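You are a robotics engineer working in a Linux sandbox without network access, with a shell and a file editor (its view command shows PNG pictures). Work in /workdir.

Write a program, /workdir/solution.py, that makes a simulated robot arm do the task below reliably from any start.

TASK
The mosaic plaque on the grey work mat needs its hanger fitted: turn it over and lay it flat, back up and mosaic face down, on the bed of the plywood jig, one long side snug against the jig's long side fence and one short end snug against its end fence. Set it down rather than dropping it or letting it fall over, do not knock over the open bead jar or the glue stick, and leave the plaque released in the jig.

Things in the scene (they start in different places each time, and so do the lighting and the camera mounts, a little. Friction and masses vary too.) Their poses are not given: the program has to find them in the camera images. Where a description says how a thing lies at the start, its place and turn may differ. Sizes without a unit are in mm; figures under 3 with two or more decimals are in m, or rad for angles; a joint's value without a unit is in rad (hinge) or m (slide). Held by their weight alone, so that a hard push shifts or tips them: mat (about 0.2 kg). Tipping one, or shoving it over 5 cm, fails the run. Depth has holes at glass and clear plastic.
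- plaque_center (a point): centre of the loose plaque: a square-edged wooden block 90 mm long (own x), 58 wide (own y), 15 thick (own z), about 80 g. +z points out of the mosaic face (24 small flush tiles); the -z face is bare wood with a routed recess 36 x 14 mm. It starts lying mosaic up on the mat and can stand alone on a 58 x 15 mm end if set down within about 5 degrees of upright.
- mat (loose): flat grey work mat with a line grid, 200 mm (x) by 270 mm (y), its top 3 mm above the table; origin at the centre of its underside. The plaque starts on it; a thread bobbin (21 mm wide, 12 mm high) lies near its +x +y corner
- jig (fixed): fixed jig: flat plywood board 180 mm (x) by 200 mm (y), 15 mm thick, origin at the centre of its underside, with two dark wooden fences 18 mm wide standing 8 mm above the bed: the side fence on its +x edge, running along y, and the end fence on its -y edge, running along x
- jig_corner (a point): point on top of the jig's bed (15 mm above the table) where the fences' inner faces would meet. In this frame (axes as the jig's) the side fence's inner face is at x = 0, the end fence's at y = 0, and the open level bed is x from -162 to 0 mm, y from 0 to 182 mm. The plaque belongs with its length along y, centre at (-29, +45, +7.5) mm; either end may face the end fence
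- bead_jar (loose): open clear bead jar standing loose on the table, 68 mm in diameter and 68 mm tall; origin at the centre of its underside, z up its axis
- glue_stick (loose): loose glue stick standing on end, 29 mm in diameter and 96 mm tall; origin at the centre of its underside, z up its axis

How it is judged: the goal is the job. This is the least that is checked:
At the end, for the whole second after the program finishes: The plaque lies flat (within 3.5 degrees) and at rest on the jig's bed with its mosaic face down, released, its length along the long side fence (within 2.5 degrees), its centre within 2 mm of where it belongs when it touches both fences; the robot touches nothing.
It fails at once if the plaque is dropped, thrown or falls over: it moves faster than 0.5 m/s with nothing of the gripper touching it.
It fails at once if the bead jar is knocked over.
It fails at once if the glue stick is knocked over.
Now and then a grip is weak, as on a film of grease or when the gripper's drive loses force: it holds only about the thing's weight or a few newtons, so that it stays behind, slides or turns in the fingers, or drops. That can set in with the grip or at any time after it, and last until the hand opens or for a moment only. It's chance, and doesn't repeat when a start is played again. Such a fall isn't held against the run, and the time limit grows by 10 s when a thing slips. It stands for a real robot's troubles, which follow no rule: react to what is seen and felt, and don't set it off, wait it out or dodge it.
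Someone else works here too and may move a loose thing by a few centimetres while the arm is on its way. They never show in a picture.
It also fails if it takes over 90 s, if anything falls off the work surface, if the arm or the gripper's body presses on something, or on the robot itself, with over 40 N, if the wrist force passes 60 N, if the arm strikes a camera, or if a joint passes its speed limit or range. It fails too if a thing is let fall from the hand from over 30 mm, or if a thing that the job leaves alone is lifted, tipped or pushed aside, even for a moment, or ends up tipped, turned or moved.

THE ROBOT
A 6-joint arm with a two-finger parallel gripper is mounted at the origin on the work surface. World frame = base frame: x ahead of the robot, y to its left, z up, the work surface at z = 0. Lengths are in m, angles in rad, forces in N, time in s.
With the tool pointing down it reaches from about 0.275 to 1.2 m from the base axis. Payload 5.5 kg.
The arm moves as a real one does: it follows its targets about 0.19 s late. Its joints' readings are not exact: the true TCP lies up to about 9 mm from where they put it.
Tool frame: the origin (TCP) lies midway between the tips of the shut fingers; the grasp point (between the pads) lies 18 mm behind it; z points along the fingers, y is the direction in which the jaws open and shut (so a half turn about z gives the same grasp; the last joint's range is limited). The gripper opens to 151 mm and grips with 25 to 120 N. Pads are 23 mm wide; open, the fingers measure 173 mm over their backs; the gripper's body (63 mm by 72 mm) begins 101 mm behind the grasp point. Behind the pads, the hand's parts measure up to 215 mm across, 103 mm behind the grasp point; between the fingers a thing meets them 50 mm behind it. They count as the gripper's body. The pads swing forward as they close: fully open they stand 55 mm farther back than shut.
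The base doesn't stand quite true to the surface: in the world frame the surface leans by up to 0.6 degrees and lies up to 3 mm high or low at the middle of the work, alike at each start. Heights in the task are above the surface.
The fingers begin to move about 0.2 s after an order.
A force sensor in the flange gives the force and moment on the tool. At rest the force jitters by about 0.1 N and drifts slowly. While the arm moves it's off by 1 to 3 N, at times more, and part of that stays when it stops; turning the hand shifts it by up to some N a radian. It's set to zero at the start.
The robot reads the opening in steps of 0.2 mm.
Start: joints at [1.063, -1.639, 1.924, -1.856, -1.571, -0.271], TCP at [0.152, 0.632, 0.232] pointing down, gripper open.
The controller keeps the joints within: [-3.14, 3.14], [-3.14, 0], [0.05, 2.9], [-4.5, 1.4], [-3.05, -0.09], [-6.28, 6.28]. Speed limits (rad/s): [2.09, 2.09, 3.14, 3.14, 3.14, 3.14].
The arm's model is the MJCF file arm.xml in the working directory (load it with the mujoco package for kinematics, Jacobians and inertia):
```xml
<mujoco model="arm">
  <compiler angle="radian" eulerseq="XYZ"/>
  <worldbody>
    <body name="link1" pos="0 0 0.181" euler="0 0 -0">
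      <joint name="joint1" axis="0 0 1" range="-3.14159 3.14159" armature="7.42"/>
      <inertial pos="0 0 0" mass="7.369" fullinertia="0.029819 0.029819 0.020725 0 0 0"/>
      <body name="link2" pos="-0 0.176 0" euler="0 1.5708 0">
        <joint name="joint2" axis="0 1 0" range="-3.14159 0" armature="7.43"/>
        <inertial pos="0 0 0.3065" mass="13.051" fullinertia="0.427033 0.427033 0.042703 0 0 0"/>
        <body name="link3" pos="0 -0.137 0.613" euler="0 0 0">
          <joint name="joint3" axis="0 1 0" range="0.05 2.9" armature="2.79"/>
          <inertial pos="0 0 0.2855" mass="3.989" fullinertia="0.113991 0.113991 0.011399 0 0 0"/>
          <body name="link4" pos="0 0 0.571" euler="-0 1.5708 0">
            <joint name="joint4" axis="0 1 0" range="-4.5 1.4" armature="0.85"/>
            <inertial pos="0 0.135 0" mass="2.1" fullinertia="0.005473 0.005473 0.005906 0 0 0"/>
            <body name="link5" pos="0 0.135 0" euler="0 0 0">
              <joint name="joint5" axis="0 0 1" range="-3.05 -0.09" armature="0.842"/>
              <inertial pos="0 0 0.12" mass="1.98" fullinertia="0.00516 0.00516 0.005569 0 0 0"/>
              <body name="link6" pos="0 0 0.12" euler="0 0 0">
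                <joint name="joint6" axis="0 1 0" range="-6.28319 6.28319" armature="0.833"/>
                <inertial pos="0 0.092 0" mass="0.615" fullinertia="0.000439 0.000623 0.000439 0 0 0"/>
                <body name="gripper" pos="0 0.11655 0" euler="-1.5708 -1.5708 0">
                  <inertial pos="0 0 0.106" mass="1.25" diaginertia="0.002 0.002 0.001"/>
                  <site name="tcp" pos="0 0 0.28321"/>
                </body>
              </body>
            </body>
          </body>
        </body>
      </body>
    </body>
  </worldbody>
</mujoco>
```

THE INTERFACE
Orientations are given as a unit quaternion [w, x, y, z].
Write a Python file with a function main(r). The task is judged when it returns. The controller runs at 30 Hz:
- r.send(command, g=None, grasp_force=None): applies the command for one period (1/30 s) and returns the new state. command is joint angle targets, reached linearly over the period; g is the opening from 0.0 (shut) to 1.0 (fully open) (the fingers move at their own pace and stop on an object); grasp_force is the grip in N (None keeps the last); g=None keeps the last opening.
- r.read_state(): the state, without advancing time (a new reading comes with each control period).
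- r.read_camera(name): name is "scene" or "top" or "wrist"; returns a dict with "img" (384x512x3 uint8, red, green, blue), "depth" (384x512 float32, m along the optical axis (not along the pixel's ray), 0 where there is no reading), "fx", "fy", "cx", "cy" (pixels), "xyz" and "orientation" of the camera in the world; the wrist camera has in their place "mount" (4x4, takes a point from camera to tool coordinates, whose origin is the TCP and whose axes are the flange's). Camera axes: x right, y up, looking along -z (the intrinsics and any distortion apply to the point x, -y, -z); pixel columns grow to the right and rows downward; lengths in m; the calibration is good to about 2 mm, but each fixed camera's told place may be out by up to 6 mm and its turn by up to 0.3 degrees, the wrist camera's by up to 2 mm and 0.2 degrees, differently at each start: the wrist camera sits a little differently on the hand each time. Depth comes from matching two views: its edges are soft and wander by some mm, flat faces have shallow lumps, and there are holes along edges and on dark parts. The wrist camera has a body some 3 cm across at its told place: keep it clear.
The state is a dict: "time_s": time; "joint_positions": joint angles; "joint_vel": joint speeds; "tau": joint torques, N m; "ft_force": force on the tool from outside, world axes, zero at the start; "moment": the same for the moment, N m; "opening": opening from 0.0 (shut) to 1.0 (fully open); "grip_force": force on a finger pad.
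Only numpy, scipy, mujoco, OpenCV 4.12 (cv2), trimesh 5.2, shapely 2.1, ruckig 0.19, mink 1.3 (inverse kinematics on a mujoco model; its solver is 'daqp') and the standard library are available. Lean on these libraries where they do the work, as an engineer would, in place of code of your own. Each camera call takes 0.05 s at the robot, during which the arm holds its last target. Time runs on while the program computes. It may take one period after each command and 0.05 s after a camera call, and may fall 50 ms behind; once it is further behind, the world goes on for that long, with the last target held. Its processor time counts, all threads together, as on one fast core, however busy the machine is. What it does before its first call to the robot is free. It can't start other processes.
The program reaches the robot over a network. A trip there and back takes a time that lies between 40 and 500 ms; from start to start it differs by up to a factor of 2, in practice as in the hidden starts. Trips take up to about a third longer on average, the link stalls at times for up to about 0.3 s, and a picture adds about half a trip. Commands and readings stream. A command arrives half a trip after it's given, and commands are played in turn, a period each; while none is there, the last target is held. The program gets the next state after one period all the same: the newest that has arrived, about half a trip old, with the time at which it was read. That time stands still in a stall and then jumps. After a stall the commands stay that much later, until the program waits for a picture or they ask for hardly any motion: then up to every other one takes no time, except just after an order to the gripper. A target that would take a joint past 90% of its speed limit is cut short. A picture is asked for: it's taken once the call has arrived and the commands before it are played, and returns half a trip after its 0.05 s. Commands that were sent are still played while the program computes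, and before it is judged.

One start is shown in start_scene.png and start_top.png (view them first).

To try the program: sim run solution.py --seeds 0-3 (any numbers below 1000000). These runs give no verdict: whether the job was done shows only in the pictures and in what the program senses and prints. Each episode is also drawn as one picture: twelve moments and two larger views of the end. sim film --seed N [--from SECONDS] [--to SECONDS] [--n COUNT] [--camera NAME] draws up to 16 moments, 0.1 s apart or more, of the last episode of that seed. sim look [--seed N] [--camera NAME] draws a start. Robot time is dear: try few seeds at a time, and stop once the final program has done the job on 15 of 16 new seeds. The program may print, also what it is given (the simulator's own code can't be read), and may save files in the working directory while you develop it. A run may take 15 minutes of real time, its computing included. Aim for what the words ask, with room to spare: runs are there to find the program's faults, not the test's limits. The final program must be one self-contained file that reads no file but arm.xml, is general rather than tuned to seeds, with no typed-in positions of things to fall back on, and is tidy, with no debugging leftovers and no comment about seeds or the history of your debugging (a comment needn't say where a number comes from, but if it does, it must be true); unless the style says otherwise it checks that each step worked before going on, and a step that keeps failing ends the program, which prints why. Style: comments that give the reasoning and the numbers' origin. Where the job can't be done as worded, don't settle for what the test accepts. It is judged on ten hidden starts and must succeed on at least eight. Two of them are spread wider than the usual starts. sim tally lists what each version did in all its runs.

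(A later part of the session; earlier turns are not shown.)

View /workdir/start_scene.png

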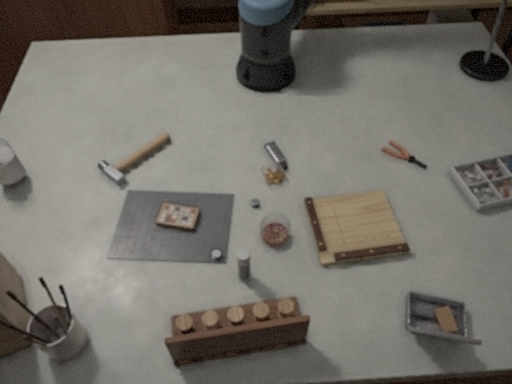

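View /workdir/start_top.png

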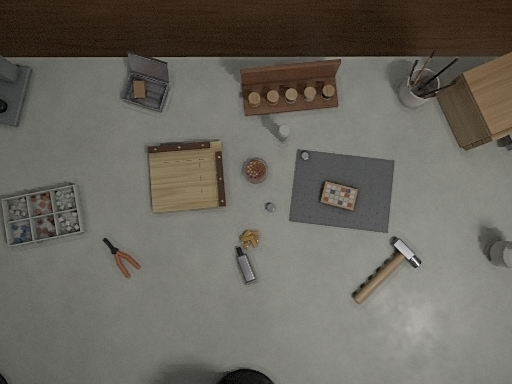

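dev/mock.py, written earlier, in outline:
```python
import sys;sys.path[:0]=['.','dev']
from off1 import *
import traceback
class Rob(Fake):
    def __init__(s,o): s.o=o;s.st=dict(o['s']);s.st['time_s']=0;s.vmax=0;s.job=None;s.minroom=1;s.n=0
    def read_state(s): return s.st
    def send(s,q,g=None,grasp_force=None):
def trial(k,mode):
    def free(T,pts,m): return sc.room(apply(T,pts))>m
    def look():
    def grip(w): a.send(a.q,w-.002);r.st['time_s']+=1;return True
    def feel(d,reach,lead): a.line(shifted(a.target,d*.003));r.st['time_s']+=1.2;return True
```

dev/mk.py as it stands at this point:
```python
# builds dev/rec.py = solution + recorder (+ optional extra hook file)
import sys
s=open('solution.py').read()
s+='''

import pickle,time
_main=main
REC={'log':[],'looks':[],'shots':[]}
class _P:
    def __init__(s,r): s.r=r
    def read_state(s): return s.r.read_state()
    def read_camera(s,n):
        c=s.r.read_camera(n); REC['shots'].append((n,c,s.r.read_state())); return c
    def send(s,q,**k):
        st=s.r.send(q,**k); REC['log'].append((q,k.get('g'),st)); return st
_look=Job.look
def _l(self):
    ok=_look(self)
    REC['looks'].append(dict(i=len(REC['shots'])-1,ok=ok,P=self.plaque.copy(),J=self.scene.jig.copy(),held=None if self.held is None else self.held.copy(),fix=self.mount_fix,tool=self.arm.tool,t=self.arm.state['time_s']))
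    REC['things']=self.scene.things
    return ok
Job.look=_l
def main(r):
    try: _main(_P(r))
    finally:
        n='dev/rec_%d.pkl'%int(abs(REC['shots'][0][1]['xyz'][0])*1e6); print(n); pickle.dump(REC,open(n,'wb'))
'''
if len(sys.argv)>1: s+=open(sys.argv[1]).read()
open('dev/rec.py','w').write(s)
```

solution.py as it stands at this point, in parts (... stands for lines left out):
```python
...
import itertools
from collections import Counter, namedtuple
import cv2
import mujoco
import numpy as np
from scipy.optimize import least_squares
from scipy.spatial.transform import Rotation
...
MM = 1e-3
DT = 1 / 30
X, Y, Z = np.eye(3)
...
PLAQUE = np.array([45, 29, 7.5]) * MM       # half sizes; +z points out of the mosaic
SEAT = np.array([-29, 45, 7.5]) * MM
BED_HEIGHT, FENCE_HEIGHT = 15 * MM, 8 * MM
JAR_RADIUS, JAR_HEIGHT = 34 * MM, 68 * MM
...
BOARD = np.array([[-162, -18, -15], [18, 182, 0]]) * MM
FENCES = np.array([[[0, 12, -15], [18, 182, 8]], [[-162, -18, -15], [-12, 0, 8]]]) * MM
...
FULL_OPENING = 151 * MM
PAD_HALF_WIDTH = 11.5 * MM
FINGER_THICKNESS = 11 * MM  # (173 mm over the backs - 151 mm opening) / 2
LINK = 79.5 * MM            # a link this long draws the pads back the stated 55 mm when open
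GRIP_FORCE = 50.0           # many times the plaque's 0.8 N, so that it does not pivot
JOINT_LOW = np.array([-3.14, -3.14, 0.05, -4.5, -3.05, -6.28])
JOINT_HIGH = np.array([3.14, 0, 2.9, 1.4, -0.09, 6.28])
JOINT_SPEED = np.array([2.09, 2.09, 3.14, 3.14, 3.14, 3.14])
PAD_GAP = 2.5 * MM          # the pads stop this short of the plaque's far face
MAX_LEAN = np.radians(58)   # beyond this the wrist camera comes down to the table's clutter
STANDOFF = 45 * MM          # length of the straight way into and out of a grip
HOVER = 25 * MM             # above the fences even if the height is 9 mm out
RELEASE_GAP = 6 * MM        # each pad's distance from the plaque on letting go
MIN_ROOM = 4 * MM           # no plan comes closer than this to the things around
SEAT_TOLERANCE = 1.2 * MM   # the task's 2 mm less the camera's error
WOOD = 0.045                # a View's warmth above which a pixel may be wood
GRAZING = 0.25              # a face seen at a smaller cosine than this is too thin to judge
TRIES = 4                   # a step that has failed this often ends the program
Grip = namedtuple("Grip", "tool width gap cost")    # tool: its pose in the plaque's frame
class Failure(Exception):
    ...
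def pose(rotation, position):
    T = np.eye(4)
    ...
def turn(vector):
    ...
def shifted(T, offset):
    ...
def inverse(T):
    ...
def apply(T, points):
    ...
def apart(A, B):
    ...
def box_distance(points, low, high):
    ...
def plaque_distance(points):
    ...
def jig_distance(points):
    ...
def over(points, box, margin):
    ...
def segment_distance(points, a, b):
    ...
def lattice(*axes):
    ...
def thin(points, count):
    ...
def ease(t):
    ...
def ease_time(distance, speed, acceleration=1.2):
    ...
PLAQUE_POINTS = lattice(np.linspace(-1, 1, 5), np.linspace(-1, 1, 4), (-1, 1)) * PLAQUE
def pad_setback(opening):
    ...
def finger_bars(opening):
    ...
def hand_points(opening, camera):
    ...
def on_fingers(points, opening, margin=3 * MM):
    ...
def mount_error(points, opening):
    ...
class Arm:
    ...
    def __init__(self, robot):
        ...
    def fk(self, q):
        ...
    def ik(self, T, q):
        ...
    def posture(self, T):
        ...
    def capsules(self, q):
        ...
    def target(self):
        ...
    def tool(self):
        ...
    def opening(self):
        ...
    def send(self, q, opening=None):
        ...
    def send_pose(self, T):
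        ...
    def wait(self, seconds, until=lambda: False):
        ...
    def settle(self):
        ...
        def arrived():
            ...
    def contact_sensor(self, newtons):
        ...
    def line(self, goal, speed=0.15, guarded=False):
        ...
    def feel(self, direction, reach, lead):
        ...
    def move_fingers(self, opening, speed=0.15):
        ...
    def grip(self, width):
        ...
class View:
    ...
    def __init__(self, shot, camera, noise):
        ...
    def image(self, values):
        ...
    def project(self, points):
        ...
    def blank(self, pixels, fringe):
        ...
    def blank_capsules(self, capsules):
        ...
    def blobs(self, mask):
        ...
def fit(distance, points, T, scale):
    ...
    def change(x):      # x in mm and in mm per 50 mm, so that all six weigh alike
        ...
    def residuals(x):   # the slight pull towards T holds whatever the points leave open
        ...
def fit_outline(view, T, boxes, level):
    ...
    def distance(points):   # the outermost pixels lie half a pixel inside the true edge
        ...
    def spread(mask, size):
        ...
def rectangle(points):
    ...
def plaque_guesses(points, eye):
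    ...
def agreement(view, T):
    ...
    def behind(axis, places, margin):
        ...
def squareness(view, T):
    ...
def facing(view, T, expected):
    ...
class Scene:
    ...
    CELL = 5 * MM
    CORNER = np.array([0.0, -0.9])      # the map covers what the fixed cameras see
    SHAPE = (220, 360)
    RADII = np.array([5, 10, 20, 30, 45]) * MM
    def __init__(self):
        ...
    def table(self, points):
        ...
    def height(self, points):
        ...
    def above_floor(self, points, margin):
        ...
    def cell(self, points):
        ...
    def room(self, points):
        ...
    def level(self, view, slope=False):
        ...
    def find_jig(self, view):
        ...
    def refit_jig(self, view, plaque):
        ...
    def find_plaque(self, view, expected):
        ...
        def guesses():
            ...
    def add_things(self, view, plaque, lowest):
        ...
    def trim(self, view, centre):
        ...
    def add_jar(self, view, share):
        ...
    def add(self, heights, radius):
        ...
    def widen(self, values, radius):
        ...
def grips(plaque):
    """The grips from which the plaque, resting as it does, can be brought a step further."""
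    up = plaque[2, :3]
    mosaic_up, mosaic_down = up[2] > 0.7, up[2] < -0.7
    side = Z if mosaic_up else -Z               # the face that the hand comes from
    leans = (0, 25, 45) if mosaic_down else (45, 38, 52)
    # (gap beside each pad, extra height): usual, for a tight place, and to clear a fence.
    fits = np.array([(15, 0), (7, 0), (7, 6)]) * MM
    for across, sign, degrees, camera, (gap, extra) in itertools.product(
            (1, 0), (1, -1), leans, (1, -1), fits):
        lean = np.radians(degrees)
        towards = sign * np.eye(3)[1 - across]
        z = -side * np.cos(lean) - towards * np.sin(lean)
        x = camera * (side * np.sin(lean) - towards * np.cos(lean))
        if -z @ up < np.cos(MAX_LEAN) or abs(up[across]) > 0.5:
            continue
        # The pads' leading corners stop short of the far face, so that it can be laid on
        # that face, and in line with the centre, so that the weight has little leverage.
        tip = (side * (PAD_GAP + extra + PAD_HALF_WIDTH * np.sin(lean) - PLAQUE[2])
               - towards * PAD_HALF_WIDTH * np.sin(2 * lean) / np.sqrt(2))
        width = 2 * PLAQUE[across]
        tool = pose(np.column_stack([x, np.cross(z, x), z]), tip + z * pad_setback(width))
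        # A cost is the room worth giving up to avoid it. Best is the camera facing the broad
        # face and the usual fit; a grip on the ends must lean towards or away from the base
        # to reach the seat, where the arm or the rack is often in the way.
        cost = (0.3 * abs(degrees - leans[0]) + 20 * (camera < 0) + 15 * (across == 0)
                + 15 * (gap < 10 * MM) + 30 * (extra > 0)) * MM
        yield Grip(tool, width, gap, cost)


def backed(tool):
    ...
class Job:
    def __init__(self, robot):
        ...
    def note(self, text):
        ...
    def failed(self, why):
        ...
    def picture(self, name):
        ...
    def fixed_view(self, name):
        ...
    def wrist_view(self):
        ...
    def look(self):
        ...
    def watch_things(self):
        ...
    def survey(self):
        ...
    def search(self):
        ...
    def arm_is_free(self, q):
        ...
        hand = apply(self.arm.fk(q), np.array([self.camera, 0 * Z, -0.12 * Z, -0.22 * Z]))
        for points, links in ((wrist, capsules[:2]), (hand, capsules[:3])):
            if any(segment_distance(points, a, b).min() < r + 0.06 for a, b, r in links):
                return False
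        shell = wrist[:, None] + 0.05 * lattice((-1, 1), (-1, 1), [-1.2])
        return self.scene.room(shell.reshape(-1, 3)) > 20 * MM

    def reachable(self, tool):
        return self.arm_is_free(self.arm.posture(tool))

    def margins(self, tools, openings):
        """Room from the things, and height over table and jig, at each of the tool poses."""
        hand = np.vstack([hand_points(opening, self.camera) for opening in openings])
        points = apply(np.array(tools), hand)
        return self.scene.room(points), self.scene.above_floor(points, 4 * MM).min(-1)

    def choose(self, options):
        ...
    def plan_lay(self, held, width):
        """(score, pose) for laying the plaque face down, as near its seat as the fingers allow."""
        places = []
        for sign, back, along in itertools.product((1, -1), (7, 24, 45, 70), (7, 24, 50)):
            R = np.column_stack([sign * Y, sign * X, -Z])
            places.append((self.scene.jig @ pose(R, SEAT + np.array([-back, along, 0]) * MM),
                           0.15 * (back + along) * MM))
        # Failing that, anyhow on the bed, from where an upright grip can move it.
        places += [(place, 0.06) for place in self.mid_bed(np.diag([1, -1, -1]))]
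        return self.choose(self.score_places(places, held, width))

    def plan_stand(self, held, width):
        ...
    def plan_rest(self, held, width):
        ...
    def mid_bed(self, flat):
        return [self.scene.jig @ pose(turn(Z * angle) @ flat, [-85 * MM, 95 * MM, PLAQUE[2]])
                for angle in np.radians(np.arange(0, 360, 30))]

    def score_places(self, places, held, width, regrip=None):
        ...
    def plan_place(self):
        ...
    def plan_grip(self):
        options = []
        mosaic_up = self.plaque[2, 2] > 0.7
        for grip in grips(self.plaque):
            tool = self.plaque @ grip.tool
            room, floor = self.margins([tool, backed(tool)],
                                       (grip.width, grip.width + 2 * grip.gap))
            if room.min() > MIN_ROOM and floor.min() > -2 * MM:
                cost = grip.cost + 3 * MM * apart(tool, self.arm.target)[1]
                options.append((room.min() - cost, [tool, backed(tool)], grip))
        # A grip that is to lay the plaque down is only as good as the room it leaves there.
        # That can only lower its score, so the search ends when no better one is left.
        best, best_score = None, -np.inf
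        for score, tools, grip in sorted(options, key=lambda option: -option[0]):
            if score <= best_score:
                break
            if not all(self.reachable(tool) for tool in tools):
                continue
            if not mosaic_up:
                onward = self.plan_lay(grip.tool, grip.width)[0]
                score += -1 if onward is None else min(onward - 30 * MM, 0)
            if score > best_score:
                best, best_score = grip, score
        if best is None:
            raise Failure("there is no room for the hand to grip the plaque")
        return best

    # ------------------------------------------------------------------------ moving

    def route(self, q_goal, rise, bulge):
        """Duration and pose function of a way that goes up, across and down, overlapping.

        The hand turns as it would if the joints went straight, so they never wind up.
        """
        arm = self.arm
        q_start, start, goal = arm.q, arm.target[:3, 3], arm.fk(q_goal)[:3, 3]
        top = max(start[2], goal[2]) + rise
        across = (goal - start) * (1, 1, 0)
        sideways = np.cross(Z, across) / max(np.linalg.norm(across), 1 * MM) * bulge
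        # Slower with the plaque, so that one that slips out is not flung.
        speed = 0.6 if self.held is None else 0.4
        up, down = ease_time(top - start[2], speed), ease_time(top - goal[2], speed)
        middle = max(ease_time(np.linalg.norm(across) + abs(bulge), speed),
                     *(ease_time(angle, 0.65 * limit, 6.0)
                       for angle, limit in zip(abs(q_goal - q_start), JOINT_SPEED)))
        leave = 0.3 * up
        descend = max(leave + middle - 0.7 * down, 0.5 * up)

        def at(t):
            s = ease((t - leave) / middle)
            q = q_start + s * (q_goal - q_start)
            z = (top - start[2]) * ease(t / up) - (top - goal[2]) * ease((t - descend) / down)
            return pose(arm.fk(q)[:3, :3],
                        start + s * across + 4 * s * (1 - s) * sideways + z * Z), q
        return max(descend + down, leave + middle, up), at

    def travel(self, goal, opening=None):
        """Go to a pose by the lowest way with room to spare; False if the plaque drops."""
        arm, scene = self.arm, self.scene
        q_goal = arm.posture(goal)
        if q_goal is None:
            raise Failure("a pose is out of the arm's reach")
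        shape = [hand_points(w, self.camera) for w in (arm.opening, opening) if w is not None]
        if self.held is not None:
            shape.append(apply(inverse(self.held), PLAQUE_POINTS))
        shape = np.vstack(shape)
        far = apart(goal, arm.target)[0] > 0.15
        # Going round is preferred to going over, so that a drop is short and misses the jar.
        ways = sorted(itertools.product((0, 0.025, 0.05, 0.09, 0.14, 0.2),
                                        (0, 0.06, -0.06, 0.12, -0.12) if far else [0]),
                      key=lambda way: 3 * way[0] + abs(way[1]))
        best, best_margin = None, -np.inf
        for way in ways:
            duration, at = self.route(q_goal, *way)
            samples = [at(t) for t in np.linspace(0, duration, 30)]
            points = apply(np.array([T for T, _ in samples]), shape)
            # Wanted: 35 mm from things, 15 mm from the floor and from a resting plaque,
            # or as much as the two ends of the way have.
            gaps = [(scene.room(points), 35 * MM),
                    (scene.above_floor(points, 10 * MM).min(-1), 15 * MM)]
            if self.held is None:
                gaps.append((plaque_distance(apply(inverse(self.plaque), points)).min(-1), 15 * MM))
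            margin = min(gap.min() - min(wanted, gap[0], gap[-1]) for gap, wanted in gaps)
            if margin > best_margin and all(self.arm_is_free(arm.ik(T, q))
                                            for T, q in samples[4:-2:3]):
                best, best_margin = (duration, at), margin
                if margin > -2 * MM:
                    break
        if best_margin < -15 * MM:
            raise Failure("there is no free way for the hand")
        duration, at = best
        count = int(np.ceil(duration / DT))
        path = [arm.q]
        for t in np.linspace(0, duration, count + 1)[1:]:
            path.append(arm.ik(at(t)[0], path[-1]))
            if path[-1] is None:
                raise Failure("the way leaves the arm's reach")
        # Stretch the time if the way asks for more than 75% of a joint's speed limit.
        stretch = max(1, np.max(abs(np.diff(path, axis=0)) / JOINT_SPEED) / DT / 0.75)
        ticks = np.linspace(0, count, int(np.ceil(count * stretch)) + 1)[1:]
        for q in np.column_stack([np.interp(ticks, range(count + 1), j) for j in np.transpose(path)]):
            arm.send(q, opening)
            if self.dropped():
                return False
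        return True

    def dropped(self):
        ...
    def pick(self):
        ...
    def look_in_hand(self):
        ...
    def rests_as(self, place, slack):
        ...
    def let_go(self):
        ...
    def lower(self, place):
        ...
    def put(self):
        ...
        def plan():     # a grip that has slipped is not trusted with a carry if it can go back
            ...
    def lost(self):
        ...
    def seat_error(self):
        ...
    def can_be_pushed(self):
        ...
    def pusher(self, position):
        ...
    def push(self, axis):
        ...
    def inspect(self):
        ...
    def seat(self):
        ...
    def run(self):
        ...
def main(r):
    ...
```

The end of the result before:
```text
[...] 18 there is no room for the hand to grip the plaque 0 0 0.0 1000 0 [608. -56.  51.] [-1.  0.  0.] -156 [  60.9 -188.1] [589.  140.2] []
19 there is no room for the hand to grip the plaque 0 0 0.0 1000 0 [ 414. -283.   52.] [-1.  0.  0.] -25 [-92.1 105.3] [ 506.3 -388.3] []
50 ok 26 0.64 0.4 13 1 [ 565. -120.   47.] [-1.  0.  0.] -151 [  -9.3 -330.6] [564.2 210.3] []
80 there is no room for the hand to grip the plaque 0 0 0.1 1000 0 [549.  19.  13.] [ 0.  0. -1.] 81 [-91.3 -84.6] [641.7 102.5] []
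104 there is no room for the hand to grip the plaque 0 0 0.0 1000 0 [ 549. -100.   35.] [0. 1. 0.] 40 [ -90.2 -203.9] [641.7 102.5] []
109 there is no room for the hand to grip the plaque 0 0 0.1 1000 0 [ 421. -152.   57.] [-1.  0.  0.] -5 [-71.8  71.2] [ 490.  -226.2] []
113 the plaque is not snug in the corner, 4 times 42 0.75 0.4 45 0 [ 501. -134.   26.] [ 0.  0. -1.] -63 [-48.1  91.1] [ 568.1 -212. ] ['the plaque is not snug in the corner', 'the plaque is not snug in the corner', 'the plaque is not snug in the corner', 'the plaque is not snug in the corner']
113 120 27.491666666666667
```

```bash
cd /workdir; wc -l solution.py; grep -c "def " solution.py; grep "def " solution.py | sort | uniq -d; cat > dev/dbg.py <<'E'
import sys;sys.path[:0]=['.','dev']
from mock import *
_s=Arm.send_pose
def sp(self,T):
    try:_s(self,T)
    except Failure: print(self.q.round(2).tolist(),T[:3,3]/MM,T[:3,2]*10);traceback.print_stack(limit=4);raise
Arm.send_pose=sp
trial(31,'wide');trial(61,'wide');trial(0,'drop')
E
python dev/dbg.py
```

```text
1330 solution.py
115
    def __init__(self, robot):
[-1.03, -1.66, 2.8, -3.43, -1.24, -3.49] [ 529.2 -293.8   71.7] [ 6.  -3.7 -7.1]
[-1.38, -1.82, 2.8, -3.0, -0.91, -4.04] [ 489.7 -324.    73.8] [ 6.7 -2.2 -7.1]
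[0.55, -1.49, 2.8, -3.57, -2.0, 0.46] [436.8 280.2  39.3] [ 7.1 -0.5 -7. ]
  File "/workdir/solution.py", line 1234, in put
    return self.let_go()
  File "/workdir/solution.py", line 1188, in let_go
    if not self.arm.line(backed(self.arm.target), guarded=True):
  File "/workdir/solution.py", line 321, in line
    self.send_pose(pose(turn(spin * s) @ start[:3, :3],
  File "/workdir/dev/dbg.py", line 6, in sp
    except Failure: print(self.q.round(2).tolist(),T[:3,3]/MM,T[:3,2]*10);traceback.print_stack(limit=4);raise
/workdir/solution.py:1247: RuntimeWarning: invalid value encountered in arccos
  return local[:3, 3] - SEAT, np.degrees(skew), np.degrees(np.arccos(min(-local[2, 2], 1)))
  File "/workdir/solution.py", line 1234, in put
    return self.let_go()
  File "/workdir/solution.py", line 1188, in let_go
    if not self.arm.line(backed(self.arm.target), guarded=True):
  File "/workdir/solution.py", line 321, in line
    self.send_pose(pose(turn(spin * s) @ start[:3, :3],
  File "/workdir/dev/dbg.py", line 6, in sp
    except Failure: print(self.q.round(2).tolist(),T[:3,3]/MM,T[:3,2]*10);traceback.print_stack(limit=4);raise
  File "/workdir/solution.py", line 1234, in put
    return self.let_go()
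  File "/workdir/solution.py", line 1188, in let_go
    if not self.arm.line(backed(self.arm.target), guarded=True):
  File "/workdir/solution.py", line 321, in line
    self.send_pose(pose(turn(spin * s) @ start[:3, :3],
  File "/workdir/dev/dbg.py", line 6, in sp
    except Failure: print(self.q.round(2).tolist(),T[:3,3]/MM,T[:3,2]*10);traceback.print_stack(limit=4);raise
```

```bash
cd /workdir; python - <<'E'
s=open('solution.py').read()
def rep(a,b):
    global s
    assert s.count(a)==1,(s.count(a),a);s=s.replace(a,b)
rep("""    def reachable(self, tool):
        return self.arm_is_free(self.arm.posture(tool))
""",'''    def reachable(self, tool):
        """Whether the arm can hold this pose and back out of it, with elbow travel to spare."""
        postures = (self.arm.posture(T) for T in (backed(tool), tool))
        return all(self.arm_is_free(q) and q[2] < JOINT_HIGH[2] - 0.25 for q in postures)
''')
rep("options.append((room.min() - cost, [tool, backed(tool)], grip))","options.append((room.min() - cost, tool, grip))")
rep("""        for score, tools, grip in sorted(options, key=lambda option: -option[0]):
            if score <= best_score:
                break
            if not all(self.reachable(tool) for tool in tools):""","""        for score, tool, grip in sorted(options, key=lambda option: -option[0]):
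            if score <= best_score:
                break
            if not self.reachable(tool):""")
rep("""        return local[:3, 3] - SEAT, np.degrees(skew), np.degrees(np.arccos(min(-local[2, 2], 1)))""","""        tilt = np.arccos(np.clip(-local[2, 2], -1, 1))
        return local[:3, 3] - SEAT, np.degrees(skew), np.degrees(tilt)""")
open('solution.py','w').write(s)
E
export OMP_NUM_THREADS=1; python dev/mock.py wide 240; python dev/mock.py drop 120; python dev/mk.py; sim run dev/rec.py --seeds 5-10
```

```text
97 ok 39 0.65 0.8 10 2 [565. 133.  10.] [0. 0. 1.] 33 [-100.3  454.5] [ 676.2 -318.6] []
145 there is no free way for the hand 22 0.66 0.7 45 1 [390. 262.  10.] [0. 0. 1.] 88 [-470.5  495.7] [ 498.2 -413. ] []
206 there is no free way for the hand 23 0.63 0.9 45 1 [ 668. -375.   13.] [0. 0. 1.] 106 [-400.8 -419.6] [764.2 196.9] []
212 there is no free way for the hand 25 0.75 0.7 45 1 [ 634. -362.   17.] [0. 0. 1.] 153 [   2.2 -472.9] [642.  110.9] []
233 the plaque is no nearer its seat after 20 steps 190 0.68 6.8 45 20 [596. 136.  15.] [0. 0. 1.] 115 [ 66.6 337.5] [ 624.  -206.9] []
236 240 40.575
18 there is no room for the hand to grip the plaque 0 0 0.1 1000 0 [608. -56.  51.] [-1.  0.  0.] -156 [  60.9 -188.1] [589.  140.2] []
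19 there is no room for the hand to grip the plaque 0 0 0.0 1000 0 [ 414. -283.   52.] [-1.  0.  0.] -25 [-92.1 105.3] [ 506.3 -388.3] []
30 there is no room for the hand to grip the plaque 0 0 0.0 1000 0 [ 570. -200.   50.] [-1.  0.  0.] -25 [  54.6 -336.2] [589.  140.2] []
35 there is no room for the hand to grip the plaque 0 0 0.0 1000 0 [580.  45.  30.] [0. 1. 0.] 59 [ 25.8 359.4] [ 629.4 -312.1] []
38 there is no room for the hand to grip the plaque 0 0 0.0 1000 0 [584.  37.  47.] [-1.  0.  0.] 14 [  15.  -173.6] [564.2 210.3] []
46 there is no room for the hand to grip the plaque 0 0 0.0 1000 0 [587. 222.  62.] [-1.  0.  0.] 31 [-91.6  62.1] [687.7 175. ] []
49 there is no room for the hand to grip the plaque 0 0 0.0 1000 0 [501. 218.  29.] [0. 1. 0.] 142 [ -8.2 444. ] [ 490.  -226.2] []
50 ok 26 0.64 0.4 13 1 [ 565. -120.   47.] [-1.  0.  0.] -151 [  -9.3 -330.6] [564.2 210.3] []
72 there is no room for the hand to grip the plaque 0 0 0.0 1000 0 [517.  68.  43.] [-1.  0.  0.] -32 [  49.5 -136.9] [477.1 208.3] []
80 there is no room for the hand to grip the plaque 0 0 0.1 1000 0 [549.  19.  13.] [ 0.  0. -1.] 81 [-91.3 -84.6] [641.7 102.5] []
90 there is no room for the hand to grip the plaque 0 0 0.1 1000 0 [494. 289.  63.] [-1.  0.  0.] 39 [-124.5  124.9] [589.  140.2] []
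103 there is no room for the hand to grip the plaque 0 0 0.0 1000 0 [529. -45.  24.] [0. 1. 0.] 37 [ 20.1 343.4] [ 506.3 -388.3] []
104 there is no room for the hand to grip the plaque 0 0 0.0 1000 0 [ 549. -100.   35.] [0. 1. 0.] 40 [ -90.2 -203.9] [641.7 102.5] []
107 there is no room for the hand to grip the plaque 0 0 0.0 1000 0 [648.  27.  31.] [0. 1. 0.] 83 [ 89.  327.5] [ 629.4 -312.1] []
109 there is no room for the hand to grip the plaque 0 0 0.1 1000 0 [ 421. -152.   57.] [-1.  0.  0.] -5 [-71.8  71.2] [ 490.  -226.2] []
113 the plaque is not snug in the corner, 4 times 42 0.75 0.4 45 0 [ 501. -134.   26.] [ 0.  0. -1.] -63 [-48.1  91.1] [ 568.1 -212. ] ['the plaque is not snug in the corner', 'the plaque is not snug in the corner', 'the plaque is not snug in the corner', 'the plaque is not snug in the corner']
105 120 25.808333333333334
seed 5: ran (48.63 s, 2.38 s of it while the program computed)
  peaks (forces smoothed over 0.04 s; joint_speed as a share of its limit): {'wrist_N': 18.64, 'joint_speed': 0.73}
  printed:
     16.3 s  set down
     31.1 s  set down
     47.1 s  off its seat by 0.4 and -0.6 mm, turned 0.2 and tilted 0.2 degrees
     47.1 s  done: the plaque lies face down against both fences
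    dev/rec_467245.pkl
seed 6: ran (44.26 s, 2.79 s of it while the program computed)
  peaks (forces smoothed over 0.04 s; joint_speed as a share of its limit): {'wrist_N': 14.33, 'joint_speed': 0.7}
  printed:
     14.2 s  set down
     28.9 s  set down
     42.7 s  off its seat by 0.5 and -0.7 mm, turned 0.3 and tilted 0.0 degrees
     42.7 s  done: the plaque lies face down against both fences
    dev/rec_494394.pkl
seed 7: ran (46.73 s, 2.82 s of it while the program computed)
  peaks (forces smoothed over 0.04 s; joint_speed as a share of its limit): {'wrist_N': 17.46, 'joint_speed': 0.73}
  printed:
     16.7 s  set down
     30.9 s  set down
     45.2 s  off its seat by 0.7 and -1.0 mm, turned 0.3 and tilted 0.1 degrees
     45.2 s  done: the plaque lies face down against both fences
    dev/rec_454136.pkl
seed 8: ran (47.02 s, 2.65 s of it while the program computed)
  peaks (forces smoothed over 0.04 s; joint_speed as a share of its limit): {'wrist_N': 18.46, 'joint_speed': 0.73}
  printed:
     17.1 s  set down
     31.2 s  set down
     45.5 s  off its seat by 0.4 and -0.3 mm, turned -0.0 and tilted 0.1 degrees
     45.5 s  done: the plaque lies face down against both fences
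    dev/rec_489211.pkl
seed 9: ran (42.25 s, 2.16 s of it while the program computed)
  peaks (forces smoothed over 0.04 s; joint_speed as a share of its limit): {'wrist_N': 16.11, 'joint_speed': 0.72}
  printed:
     13.2 s  set down
     26.9 s  set down
     40.8 s  off its seat by 0.1 and -0.6 mm, turned 0.1 and tilted 0.0 degrees
     40.8 s  done: the plaque lies face down against both fences
    dev/rec_467565.pkl
seed 10: ran (47.18 s, 2.62 s of it while the program computed)
  peaks (forces smoothed over 0.04 s; joint_speed as a share of its limit): {'wrist_N': 16.17, 'joint_speed': 0.73}
  printed:
     17.1 s  set down
     31.7 s  set down
     45.7 s  off its seat by 0.5 and -0.6 mm, turned 0.4 and tilted 0.1 degrees
     45.7 s  done: the plaque lies face down against both fences
    dev/rec_493967.pkl
seed 5 drawn, picture: /workdir/pics/film_25_5.png
seed 6 drawn, picture: /workdir/pics/film_25_6.png
seed 7 drawn, picture: /workdir/pics/film_25_7.png
seed 8 drawn, picture: /workdir/pics/film_25_8.png
seed 9 drawn, picture: /workdir/pics/film_25_9.png
seed 10 drawn, picture: /workdir/pics/film_25_10.png
6 run
```

```bash
cd /workdir; cat > dev/dbg.py <<'E'
import sys;sys.path[:0]=['.','dev']
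from mock import *
np.set_printoptions(precision=2)
_t=Job.travel
def t(self,goal,opening=None):
    q=self.arm.posture(goal);print('  travel',self.arm.q,'->',q,(goal[:3,3]/MM).round(),goal[:3,2],goal[:3,0],self.held is not None)
    try: return _t(self,goal,opening)
    except Failure:
        for way in ((0,0),(.05,0),(.2,0),(.14,.12),(.14,-.12)):
            d,at=self.route(q,*way);S=[at(x) for x in np.linspace(0,d,30)];sh=hand_points(.088,self.camera);p=apply(np.array([a for a,_ in S]),sh)
            print(way,[int(self.arm_is_free(self.arm.ik(*s))) for s in S],[None if self.arm.ik(*s) is None else round(self.arm.ik(*s)[2],1).item() for s in S[::3]],self.scene.room(p).min(),self.scene.above_floor(p,.01).min().round(3),plaque_distance(apply(inverse(self.plaque),p)).min().round(3))
        raise
Job.travel=t
for k in map(int,sys.argv[1:]): print(trial(k,'wide')[:2])
E
python dev/dbg.py 145 206 212; python dev/dbg.py 233 | head -9
```

```text
  travel [ 1.06 -1.64  1.92 -1.86 -1.57 -0.27] -> [ 0.7  -1.33  2.06 -1.72 -2.12  2.48] [390. 282.  41.] [-0.03 -0.71 -0.71] [-0.03 -0.71  0.71] False
  travel [ 0.66 -1.35  2.12 -1.77 -2.14  2.45] -> [-1.12 -1.28  1.91 -1.49 -1.2   0.39] [ 498. -297.   69.] [ 0.05  0.71 -0.71] [-0.05 -0.71 -0.71] True
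  travel [-1.14 -1.25  1.86 -1.46 -1.22  0.38] -> [-0.31 -1.51  2.45 -2.74 -2.33 -1.9 ] [ 501. -267.   76.] [-0.05 -0.71 -0.71] [ 0.05  0.71 -0.71] False
  travel [-0.37 -1.48  2.46 -2.83 -2.31 -1.98] -> [-0.45 -1.35  2.22 -2.29 -2.35 -4.51] [ 477. -350.   43.] [-0.4  -0.58 -0.71] [-0.4  -0.58  0.71] True
(0, 0) [1, 1, 1, 1, 1, 1, 1, 1, 1, 1, 1, 1, 1, 1, 0, 0, 0, 0, 0, 0, 0, 0, 1, 1, 1, 1, 1, 1, 1, 1] [2.5, 2.5, 2.4, 2.4, 2.4, 2.3, 2.3, 2.2, 2.2, 2.2] 0.045 0.025 -0.005
(0.05, 0) [1, 1, 1, 1, 1, 1, 1, 1, 1, 1, 1, 1, 1, 1, 1, 0, 0, 0, 0, 0, 0, 1, 1, 1, 1, 1, 1, 1, 1, 1] [2.5, 2.4, 2.4, 2.4, 2.3, 2.3, 2.2, 2.2, 2.2, 2.2] 0.045 0.025 -0.005
(0.2, 0) [1, 1, 1, 1, 1, 1, 1, 1, 1, 1, 1, 1, 1, 1, 1, 0, 0, 0, 0, 0, 0, 1, 1, 1, 1, 1, 1, 1, 1, 1] [2.5, 2.4, 2.3, 2.2, 2.2, 2.1, 2.1, 2.0, 2.1, 2.2] 0.045 0.025 -0.004
(0.14, 0.12) [1, 1, 1, 1, 1, 1, 1, 1, 1, 1, 1, 1, 1, 1, 1, 0, 0, 0, 0, 0, 0, 1, 1, 1, 1, 1, 1, 1, 1, 1] [2.5, 2.4, 2.3, 2.2, 2.1, 2.0, 2.0, 2.0, 2.1, 2.2] 0.045 0.025 -0.004
(0.14, -0.12) [1, 1, 1, 1, 1, 1, 1, 1, 1, 1, 1, 1, 1, 1, 1, 0, 0, 0, 0, 0, 0, 1, 1, 1, 1, 1, 1, 1, 1, 1] [2.5, 2.4, 2.4, 2.4, 2.4, 2.4, 2.3, 2.2, 2.2, 2.2] 0.045 0.025 -0.004
(145, 'there is no free way for the hand')
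  travel [ 1.06 -1.64  1.92 -1.86 -1.57 -0.27] -> [-0.44 -1.25  2.33 -3.23 -2.13  0.68] [ 663. -356.   44.] [ 0.2  -0.68 -0.71] [ 0.2  -0.68  0.71] False
  travel [-0.48 -1.22  2.3  -3.26 -2.11  0.64] -> [-0.14 -1.11  1.65 -1.41 -1.18  0.43] [657. 239.  76.] [-0.54  0.46 -0.71] [ 0.54 -0.46 -0.71] True
  travel [-0.16 -1.08  1.59 -1.38 -1.19  0.41] -> [ 0.52 -1.37  2.28 -2.8  -2.3  -2.03] [634. 259.  83.] [ 0.54 -0.46 -0.71] [-0.54  0.46 -0.71] False
  travel [ 0.47 -1.34  2.28 -2.87 -2.29 -2.09] -> [ 0.42 -1.24  2.15 -2.65 -2.34 -4.95] [698. 200.  50.] [ 0.4  -0.58 -0.71] [ 0.4  -0.58  0.71] True
(0, 0) [1, 1, 1, 1, 1, 1, 1, 1, 1, 1, 1, 1, 1, 0, 0, 0, 0, 0, 1, 1, 1, 1, 1, 1, 1, 1, 1, 1, 1, 1] [2.3, 2.3, 2.3, 2.3, 2.2, 2.2, 2.2, 2.1, 2.1, 2.1] 0.045 0.025 -0.006
(0.05, 0) [1, 1, 1, 1, 1, 1, 1, 1, 1, 1, 1, 1, 1, 1, 0, 0, 0, 0, 1, 1, 1, 1, 1, 1, 1, 1, 1, 1, 1, 1] [2.3, 2.3, 2.2, 2.2, 2.2, 2.2, 2.1, 2.1, 2.1, 2.1] 0.045 0.025 -0.006
(0.2, 0) [1, 1, 1, 1, 1, 1, 1, 1, 1, 1, 1, 1, 1, 1, 0, 0, 0, 0, 1, 1, 1, 1, 1, 1, 1, 1, 1, 1, 1, 1] [2.3, 2.3, 2.2, 2.1, 2.1, 2.0, 2.0, 2.0, 2.1, 2.1] 0.045 0.025 -0.004
(0.14, 0.12) [1, 1, 1, 1, 1, 1, 1, 1, 1, 1, 1, 1, 1, 1, 0, 0, 0, 0, 0, 1, 1, 1, 1, 1, 1, 1, 1, 1, 1, 1] [2.3, 2.3, 2.2, 2.1, 1.9, 1.9, 1.9, 2.0, 2.1, 2.1] 0.045 0.025 -0.004
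(0.14, -0.12) [1, 1, 1, 1, 1, 1, 1, 1, 1, 1, 1, 1, 1, 1, 0, 0, 0, 0, 1, 1, 1, 1, 1, 1, 1, 1, 1, 1, 1, 1] [2.3, 2.3, 2.2, 2.3, 2.3, 2.3, 2.2, 2.1, 2.1, 2.1] 0.045 0.025 -0.004
(206, 'there is no free way for the hand')
  travel [ 1.06 -1.64  1.92 -1.86 -1.57 -0.27] -> [-0.97 -1.41  2.62 -3.5  -1.23 -0.36] [ 617. -353.   48.] [ 0.63 -0.33 -0.71] [ 0.63 -0.33  0.71] False
  travel [-0.93 -1.35  2.56 -3.52 -1.26 -0.33] -> [-0.14 -1.18  1.75 -1.39 -1.29  0.3 ] [578. 208.  78.] [-0.6   0.37 -0.71] [ 0.6  -0.37 -0.71] True
  travel [-0.15 -1.15  1.68 -1.36 -1.3   0.28] -> [ 0.57 -1.41  2.54 -3.21 -2.36 -2.24] [551. 224.  82.] [ 0.67 -0.41 -0.62] [-0.53  0.32 -0.79] False
  travel [ 0.5  -1.38  2.53 -3.29 -2.32 -2.32] -> [ 0.35 -1.32  2.04 -2.02 -2.18 -4.26] [590. 153.  51.] [-0.01 -0.62 -0.79] [-0.02 -0.79  0.62] True
(0, 0) [1, 1, 1, 1, 1, 1, 1, 1, 1, 1, 1, 1, 1, 1, 1, 1, 0, 0, 0, 0, 1, 1, 1, 1, 1, 1, 1, 1, 1, 1] [2.5, 2.5, 2.5, 2.5, 2.4, 2.3, 2.2, 2.1, 2.0, 2.0] 0.045 0.026 0.0
(0.05, 0) [1, 1, 1, 1, 1, 1, 1, 1, 1, 1, 1, 1, 1, 1, 1, 1, 0, 0, 0, 0, 1, 1, 1, 1, 1, 1, 1, 1, 1, 1] [2.5, 2.5, 2.5, 2.4, 2.4, 2.2, 2.1, 2.0, 2.0, 2.0] 0.045 0.026 -0.0
(0.2, 0) [1, 1, 1, 1, 1, 1, 1, 1, 1, 1, 1, 1, 1, 1, 1, 1, 0, 0, 0, 1, 1, 1, 1, 1, 1, 1, 1, 1, 1, 1] [2.5, 2.5, 2.5, 2.3, 2.2, 2.1, 1.9, 1.9, 2.0, 2.0] 0.045 0.026 0.0
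(0.14, 0.12) [1, 1, 1, 1, 1, 1, 1, 1, 1, 1, 1, 1, 1, 1, 1, 0, 0, 0, 0, 1, 1, 1, 1, 1, 1, 1, 1, 1, 1, 1] [2.5, 2.5, 2.5, 2.3, 2.1, 2.0, 1.9, 1.9, 2.0, 2.0] 0.045 0.026 0.0
(0.14, -0.12) [1, 1, 1, 1, 1, 1, 1, 1, 1, 1, 1, 1, 1, 1, 1, 1, 0, 0, 0, 0, 1, 1, 1, 1, 1, 1, 1, 1, 1, 1] [2.5, 2.5, 2.5, 2.4, 2.4, 2.3, 2.1, 2.0, 2.0, 2.0] 0.045 0.026 0.0
(212, 'there is no free way for the hand')
  travel [ 1.06 -1.64  1.92 -1.86 -1.57 -0.27] -> [-0.39 -1.34  2.01 -1.72 -1.14 -2.51] [603. 121.  48.] [-0.26  0.56 -0.79] [-0.33  0.71  0.62] False
  travel [-0.36 -1.35  2.05 -1.76 -1.13 -2.49] -> [-0.04 -1.5   2.62 -3.07 -2.42 -2.06] [ 498. -146.   78.] [ 0.22 -0.76 -0.62] [-0.17  0.59 -0.79] True
  travel [ 0.04 -1.54  2.61 -2.93 -2.44 -1.94] -> [-0.89 -1.31  1.92 -1.43 -1.29  0.29] [ 506. -174.   84.] [-0.19  0.68 -0.71] [ 0.19 -0.68 -0.71] False
  travel [-0.87 -1.34  1.98 -1.46 -1.28  0.31] -> [-0.23 -1.49  2.6  -3.13 -2.24  0.91] [ 518. -195.   51.] [ 0.19 -0.68 -0.71] [ 0.19 -0.68  0.71] True
  travel [-0.16 -1.53  2.6  -3.03 -2.27  0.99] -> [-0.67 -1.68  2.3  -2.18 -1.57  0.63] [ 515. -184.   62.] [-0.  0. -1.] [ 0.27 -0.96 -0.  ] False
  travel [-0.67 -1.66  2.32 -2.23 -1.57  0.63] -> [-0.67 -1.66  2.32 -2.23 -1.57  0.63] [ 515. -184.   42.] [-0.  0. -1.] [ 0.27 -0.96  0.  ] True
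  travel [-0.67 -1.68  2.3  -2.18 -1.57  0.63] -> [-0.67 -1.68  2.3  -2.18 -1.57  0.63] [ 515. -184.   62.] [ 0.  0. -1.] [ 0.27 -0.96 -0.  ] False
  travel [-0.67 -1.66  2.32 -2.23 -1.57  0.63] -> [-0.67 -1.66  2.32 -2.23 -1.57  0.63] [ 515. -184.   42.] [ 0. -0. -1.] [ 0.27 -0.96 -0.  ] True
  travel [-0.67 -1.68  2.3  -2.18 -1.57  0.63] -> [-0.67 -1.68  2.3  -2.18 -1.57  0.63] [ 515. -184.   62.] [-0.  0. -1.] [ 0.27 -0.96 -0.  ] False
```

```bash
cd /workdir; cat > dev/dbg2.py <<'E'
import sys;sys.path[:0]=['.','dev']
from mock import *
_s=Job.score_places;n=[0]
def s(self,places,held,width,regrip=None):
    o=_s(self,places,held,width,regrip)
    if self.held is not None and abs(held[2,2])>.99 and n[0]<1:
        n[0]+=1;print(held[:3]*100,width,np.degrees(self.scene.jig[1,0]))
        room,fl=self.margins([P@held for P,_ in places],(width,width+.012))
        for (P,c),a,b in zip(places,room,fl): print((inverse(self.scene.jig)@P)[:2,3]/MM,c,a,round(b,4),self.reachable(P@held))
    return o
Job.score_places=s
trial(233,'wide')
E
python dev/dbg2.py
```

```text
[[100.  -0.  -0.   0.]
 [ -0. 100.   0.   0.]
 [ -0.   0. 100.   1.]] 0.056 15.648932506945373
[-36.  52.] 0.0021000000000000003 -0.02034161453978002 -0.0059 True
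[-36.  69.] 0.00465 0.005 -0.0059 True
[-36.  95.] 0.008549999999999999 -0.021626541554101722 -0.0059 True
[-53.  52.] 0.00465 0.01 0.0021 True
[-53.  69.] 0.0072 0.01 0.0021 True
[-53.  95.] 0.0111 0.01 0.0021 True
[-74.  52.] 0.0078 0.03 0.0021 True
[-74.  69.] 0.01035 0.03 0.0021 True
[-74.  95.] 0.01425 0.03 0.0021 True
[-99.  52.] 0.01155 0.045 0.0021 True
[-99.  69.] 0.0141 0.045 0.0021 True
[-99.  95.] 0.018000000000000002 0.045 0.0021 True
[-36.  52.] 0.0021000000000000003 -0.02034161453978002 -0.0059 True
[-36.  69.] 0.00465 0.005 -0.0059 True
[-36.  95.] 0.008549999999999999 -0.021626541554101722 -0.0059 True
[-53.  52.] 0.00465 0.01 0.0021 True
[-53.  69.] 0.0072 0.01 0.0021 True
[-53.  95.] 0.0111 0.01 0.0021 True
[-74.  52.] 0.0078 0.03 0.0021 True
[-74.  69.] 0.01035 0.03 0.0021 True
[-74.  95.] 0.01425 0.03 0.0021 True
[-99.  52.] 0.01155 0.045 0.0021 True
[-99.  69.] 0.0141 0.045 0.0021 True
[-99.  95.] 0.018000000000000002 0.045 0.0021 True
[-85.  95.] 0.06 0.045 0.0021 True
[-85.  95.] 0.06 0.045 0.0021 True
[-85.  95.] 0.06 0.045 0.0021 True
[-85.  95.] 0.06 0.045 0.0021 True
[-85.  95.] 0.06 0.045 0.0021 True
[-85.  95.] 0.06 0.045 0.0021 True
[-85.  95.] 0.06 0.045 0.0021 True
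[-85.  95.] 0.06 0.045 0.0021 True
[-85.  95.] 0.06 0.045 0.0021 True
[-85.  95.] 0.06 0.045 0.0021 True
[-85.  95.] 0.06 0.045 0.0021 True
[-85.  95.] 0.06 0.045 0.0021 True
```

```bash
cd /workdir; python - <<'E'
s=open('solution.py').read()
def rep(a,b):
    global s
    assert s.count(a)==1,(s.count(a),a);s=s.replace(a,b)
rep("(7, 24, 45, 70), (7, 24, 50)","(7, 24, 40, 55), (7, 24, 45)")
rep("[-85 * MM, 95 * MM, PLAQUE[2]]","[-82 * MM, 90 * MM, PLAQUE[2]]")
rep("def route(self, q_goal, rise, bulge):","def route(self, q_goal, rise, bulge, straighten):")
rep("""so they never wind up.
""","""so they never wind up.
        Straightening the wrist on the way keeps the camera from sweeping the forearm.
""")
rep("""            q = q_start + s * (q_goal - q_start)
""","""            q = q_start + s * (q_goal - q_start)
            q[4] += straighten * 4 * s * (1 - s) * (-np.pi / 2 - q[4])
""")
rep("""(0, 0.06, -0.06, 0.12, -0.12) if far else [0]),
                      key=lambda way: 3 * way[0] + abs(way[1]))""","""(0, 0.06, -0.06, 0.12, -0.12) if far else [0], (0, 0.7)),
                      key=lambda way: 3 * way[0] + abs(way[1]) + 0.2 * way[2])""")
rep("""    side = Z if mosaic_up else -Z               # the face that the hand comes from
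    leans = (0, 25, 45) if mosaic_down else (45, 38, 52)
""","""    # (the face that the hand comes from, its lean from that face's normal), the best first.
    if mosaic_down:
        ways = [(-Z, 0), (-Z, 25), (-Z, 45)]
    else:
        ways = [(Z if mosaic_up else -Z, degrees) for degrees in (45, 38, 52)]
        if not mosaic_up:       # should its back be out of reach, it can be stood elsewhere
            ways += [(-Z, 90), (Z, 45)]
""")
rep("for across, sign, degrees, camera, (gap, extra) in itertools.product(\n            (1, 0), (1, -1), leans,","for across, sign, (side, degrees), camera, (gap, extra) in itertools.product(\n            (1, 0), (1, -1), ways,")
rep("""        cost = (0.3 * abs(degrees - leans[0]) + 20 * (camera < 0) + 15 * (across == 0)
                + 15 * (gap < 10 * MM) + 30 * (extra > 0)) * MM""","""        cost = (0.3 * abs(degrees - ways[0][1]) + 20 * (camera < 0) + 15 * (across == 0)
                + 15 * (gap < 10 * MM) + 30 * (extra > 0) + 30 * (side @ ways[0][0] < 0)) * MM""")
open('solution.py','w').write(s)
E
export OMP_NUM_THREADS=1; python dev/mock.py wide 300; python dev/mock.py drop 120
cat > dev/hook_drop.py <<'E'

_travel=Job.travel; _ps=_P.send; INJ={'n':0,'at':None}
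def _t(self,goal,opening=None):
    if self.held is not None:
        INJ['n']+=1
        k=int(abs(REC['shots'][0][1]['xyz'][0])*1e6); rng=np.random.default_rng(k)
        which=rng.choice([1,2]); delay=int(rng.uniform(8,60))
        if INJ['n']==which: INJ['at']=len(REC['log'])+delay; print('inject in carry',which,'tick',delay)
    return _travel(self,goal,opening)
Job.travel=_t
def _s(s,q,**k):
    i=len(REC['log'])
    if INJ['at'] is not None:
        if INJ['at']<=i<INJ['at']+6: k['g']=.45
        elif i==INJ['at']+6: k['g']=0.0
    return _ps(s,q,**k)
_P.send=_s
E
python dev/mk.py dev/hook_drop.py; sim run dev/rec.py --seeds 11-13
```

```text
97 ok 39 0.65 1.0 10 2 [565. 133.  10.] [0. 0. 1.] 33 [-100.3  454.5] [ 676.2 -318.6] []
125 ok 42 0.65 0.9 17 2 [664. 101.  15.] [0. 0. 1.] 46 [-110.8  439.2] [ 716.1 -348.7] []
300 300 40.13333333333333
38 ok 38 0.67 0.8 10 2 [584.  37.  47.] [-1.  0.  0.] 14 [  15.  -173.6] [564.2 210.3] []
50 ok 26 0.64 0.5 13 1 [ 565. -120.   47.] [-1.  0.  0.] -151 [  -9.3 -330.6] [564.2 210.3] []
80 there is no room for the hand to grip the plaque 0 0 0.1 1000 0 [549.  19.  13.] [ 0.  0. -1.] 81 [-91.3 -84.6] [641.7 102.5] []
113 the plaque is not snug in the corner, 4 times 42 0.75 0.5 45 0 [ 501. -134.   26.] [ 0.  0. -1.] -63 [-48.1  91.1] [ 568.1 -212. ] ['the plaque is not snug in the corner', 'the plaque is not snug in the corner', 'the plaque is not snug in the corner', 'the plaque is not snug in the corner']
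118 120 29.683333333333334
seed 11: ran (43.07 s, 3.17 s of it while the program computed)
  peaks (forces smoothed over 0.04 s; joint_speed as a share of its limit): {'wrist_N': 15.2, 'joint_speed': 0.72}
  printed:
     14.3 s  set down
    inject in carry 2 tick 26
     25.7 s  the plaque slipped out of the fingers
     41.4 s  off its seat by 0.5 and -0.9 mm, turned -0.0 and tilted 0.2 degrees
     41.4 s  done: the plaque lies face down against both fences
    dev/rec_464121.pkl
seed 12: ran (44.04 s, 2.53 s of it while the program computed)
  peaks (forces smoothed over 0.04 s; joint_speed as a share of its limit): {'wrist_N': 14.28, 'joint_speed': 0.72}
  printed:
     16.2 s  set down, sliding in the fingers
    inject in carry 2 tick 28
     27.1 s  the plaque slipped out of the fingers
     42.5 s  off its seat by 0.5 and -0.8 mm, turned 0.3 and tilted 0.2 degrees
     42.5 s  done: the plaque lies face down against both fences
    dev/rec_476865.pkl
seed 13: ran (57.29 s, 2.88 s of it while the program computed)
  peaks (forces smoothed over 0.04 s; joint_speed as a share of its limit): {'wrist_N': 15.36, 'joint_speed': 0.72}
  printed:
    inject in carry 1 tick 27
     11.2 s  the plaque slipped out of the fingers
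     28.1 s  set down
     41.8 s  set down
     55.8 s  off its seat by 0.6 and -0.8 mm, turned -0.0 and tilted 0.2 degrees
     55.8 s  done: the plaque lies face down against both fences
    dev/rec_491473.pkl
seed 11 drawn, picture: /workdir/pics/film_28_11.png
seed 12 drawn, picture: /workdir/pics/film_28_12.png
seed 13 drawn, picture: /workdir/pics/film_28_13.png
3 run
```

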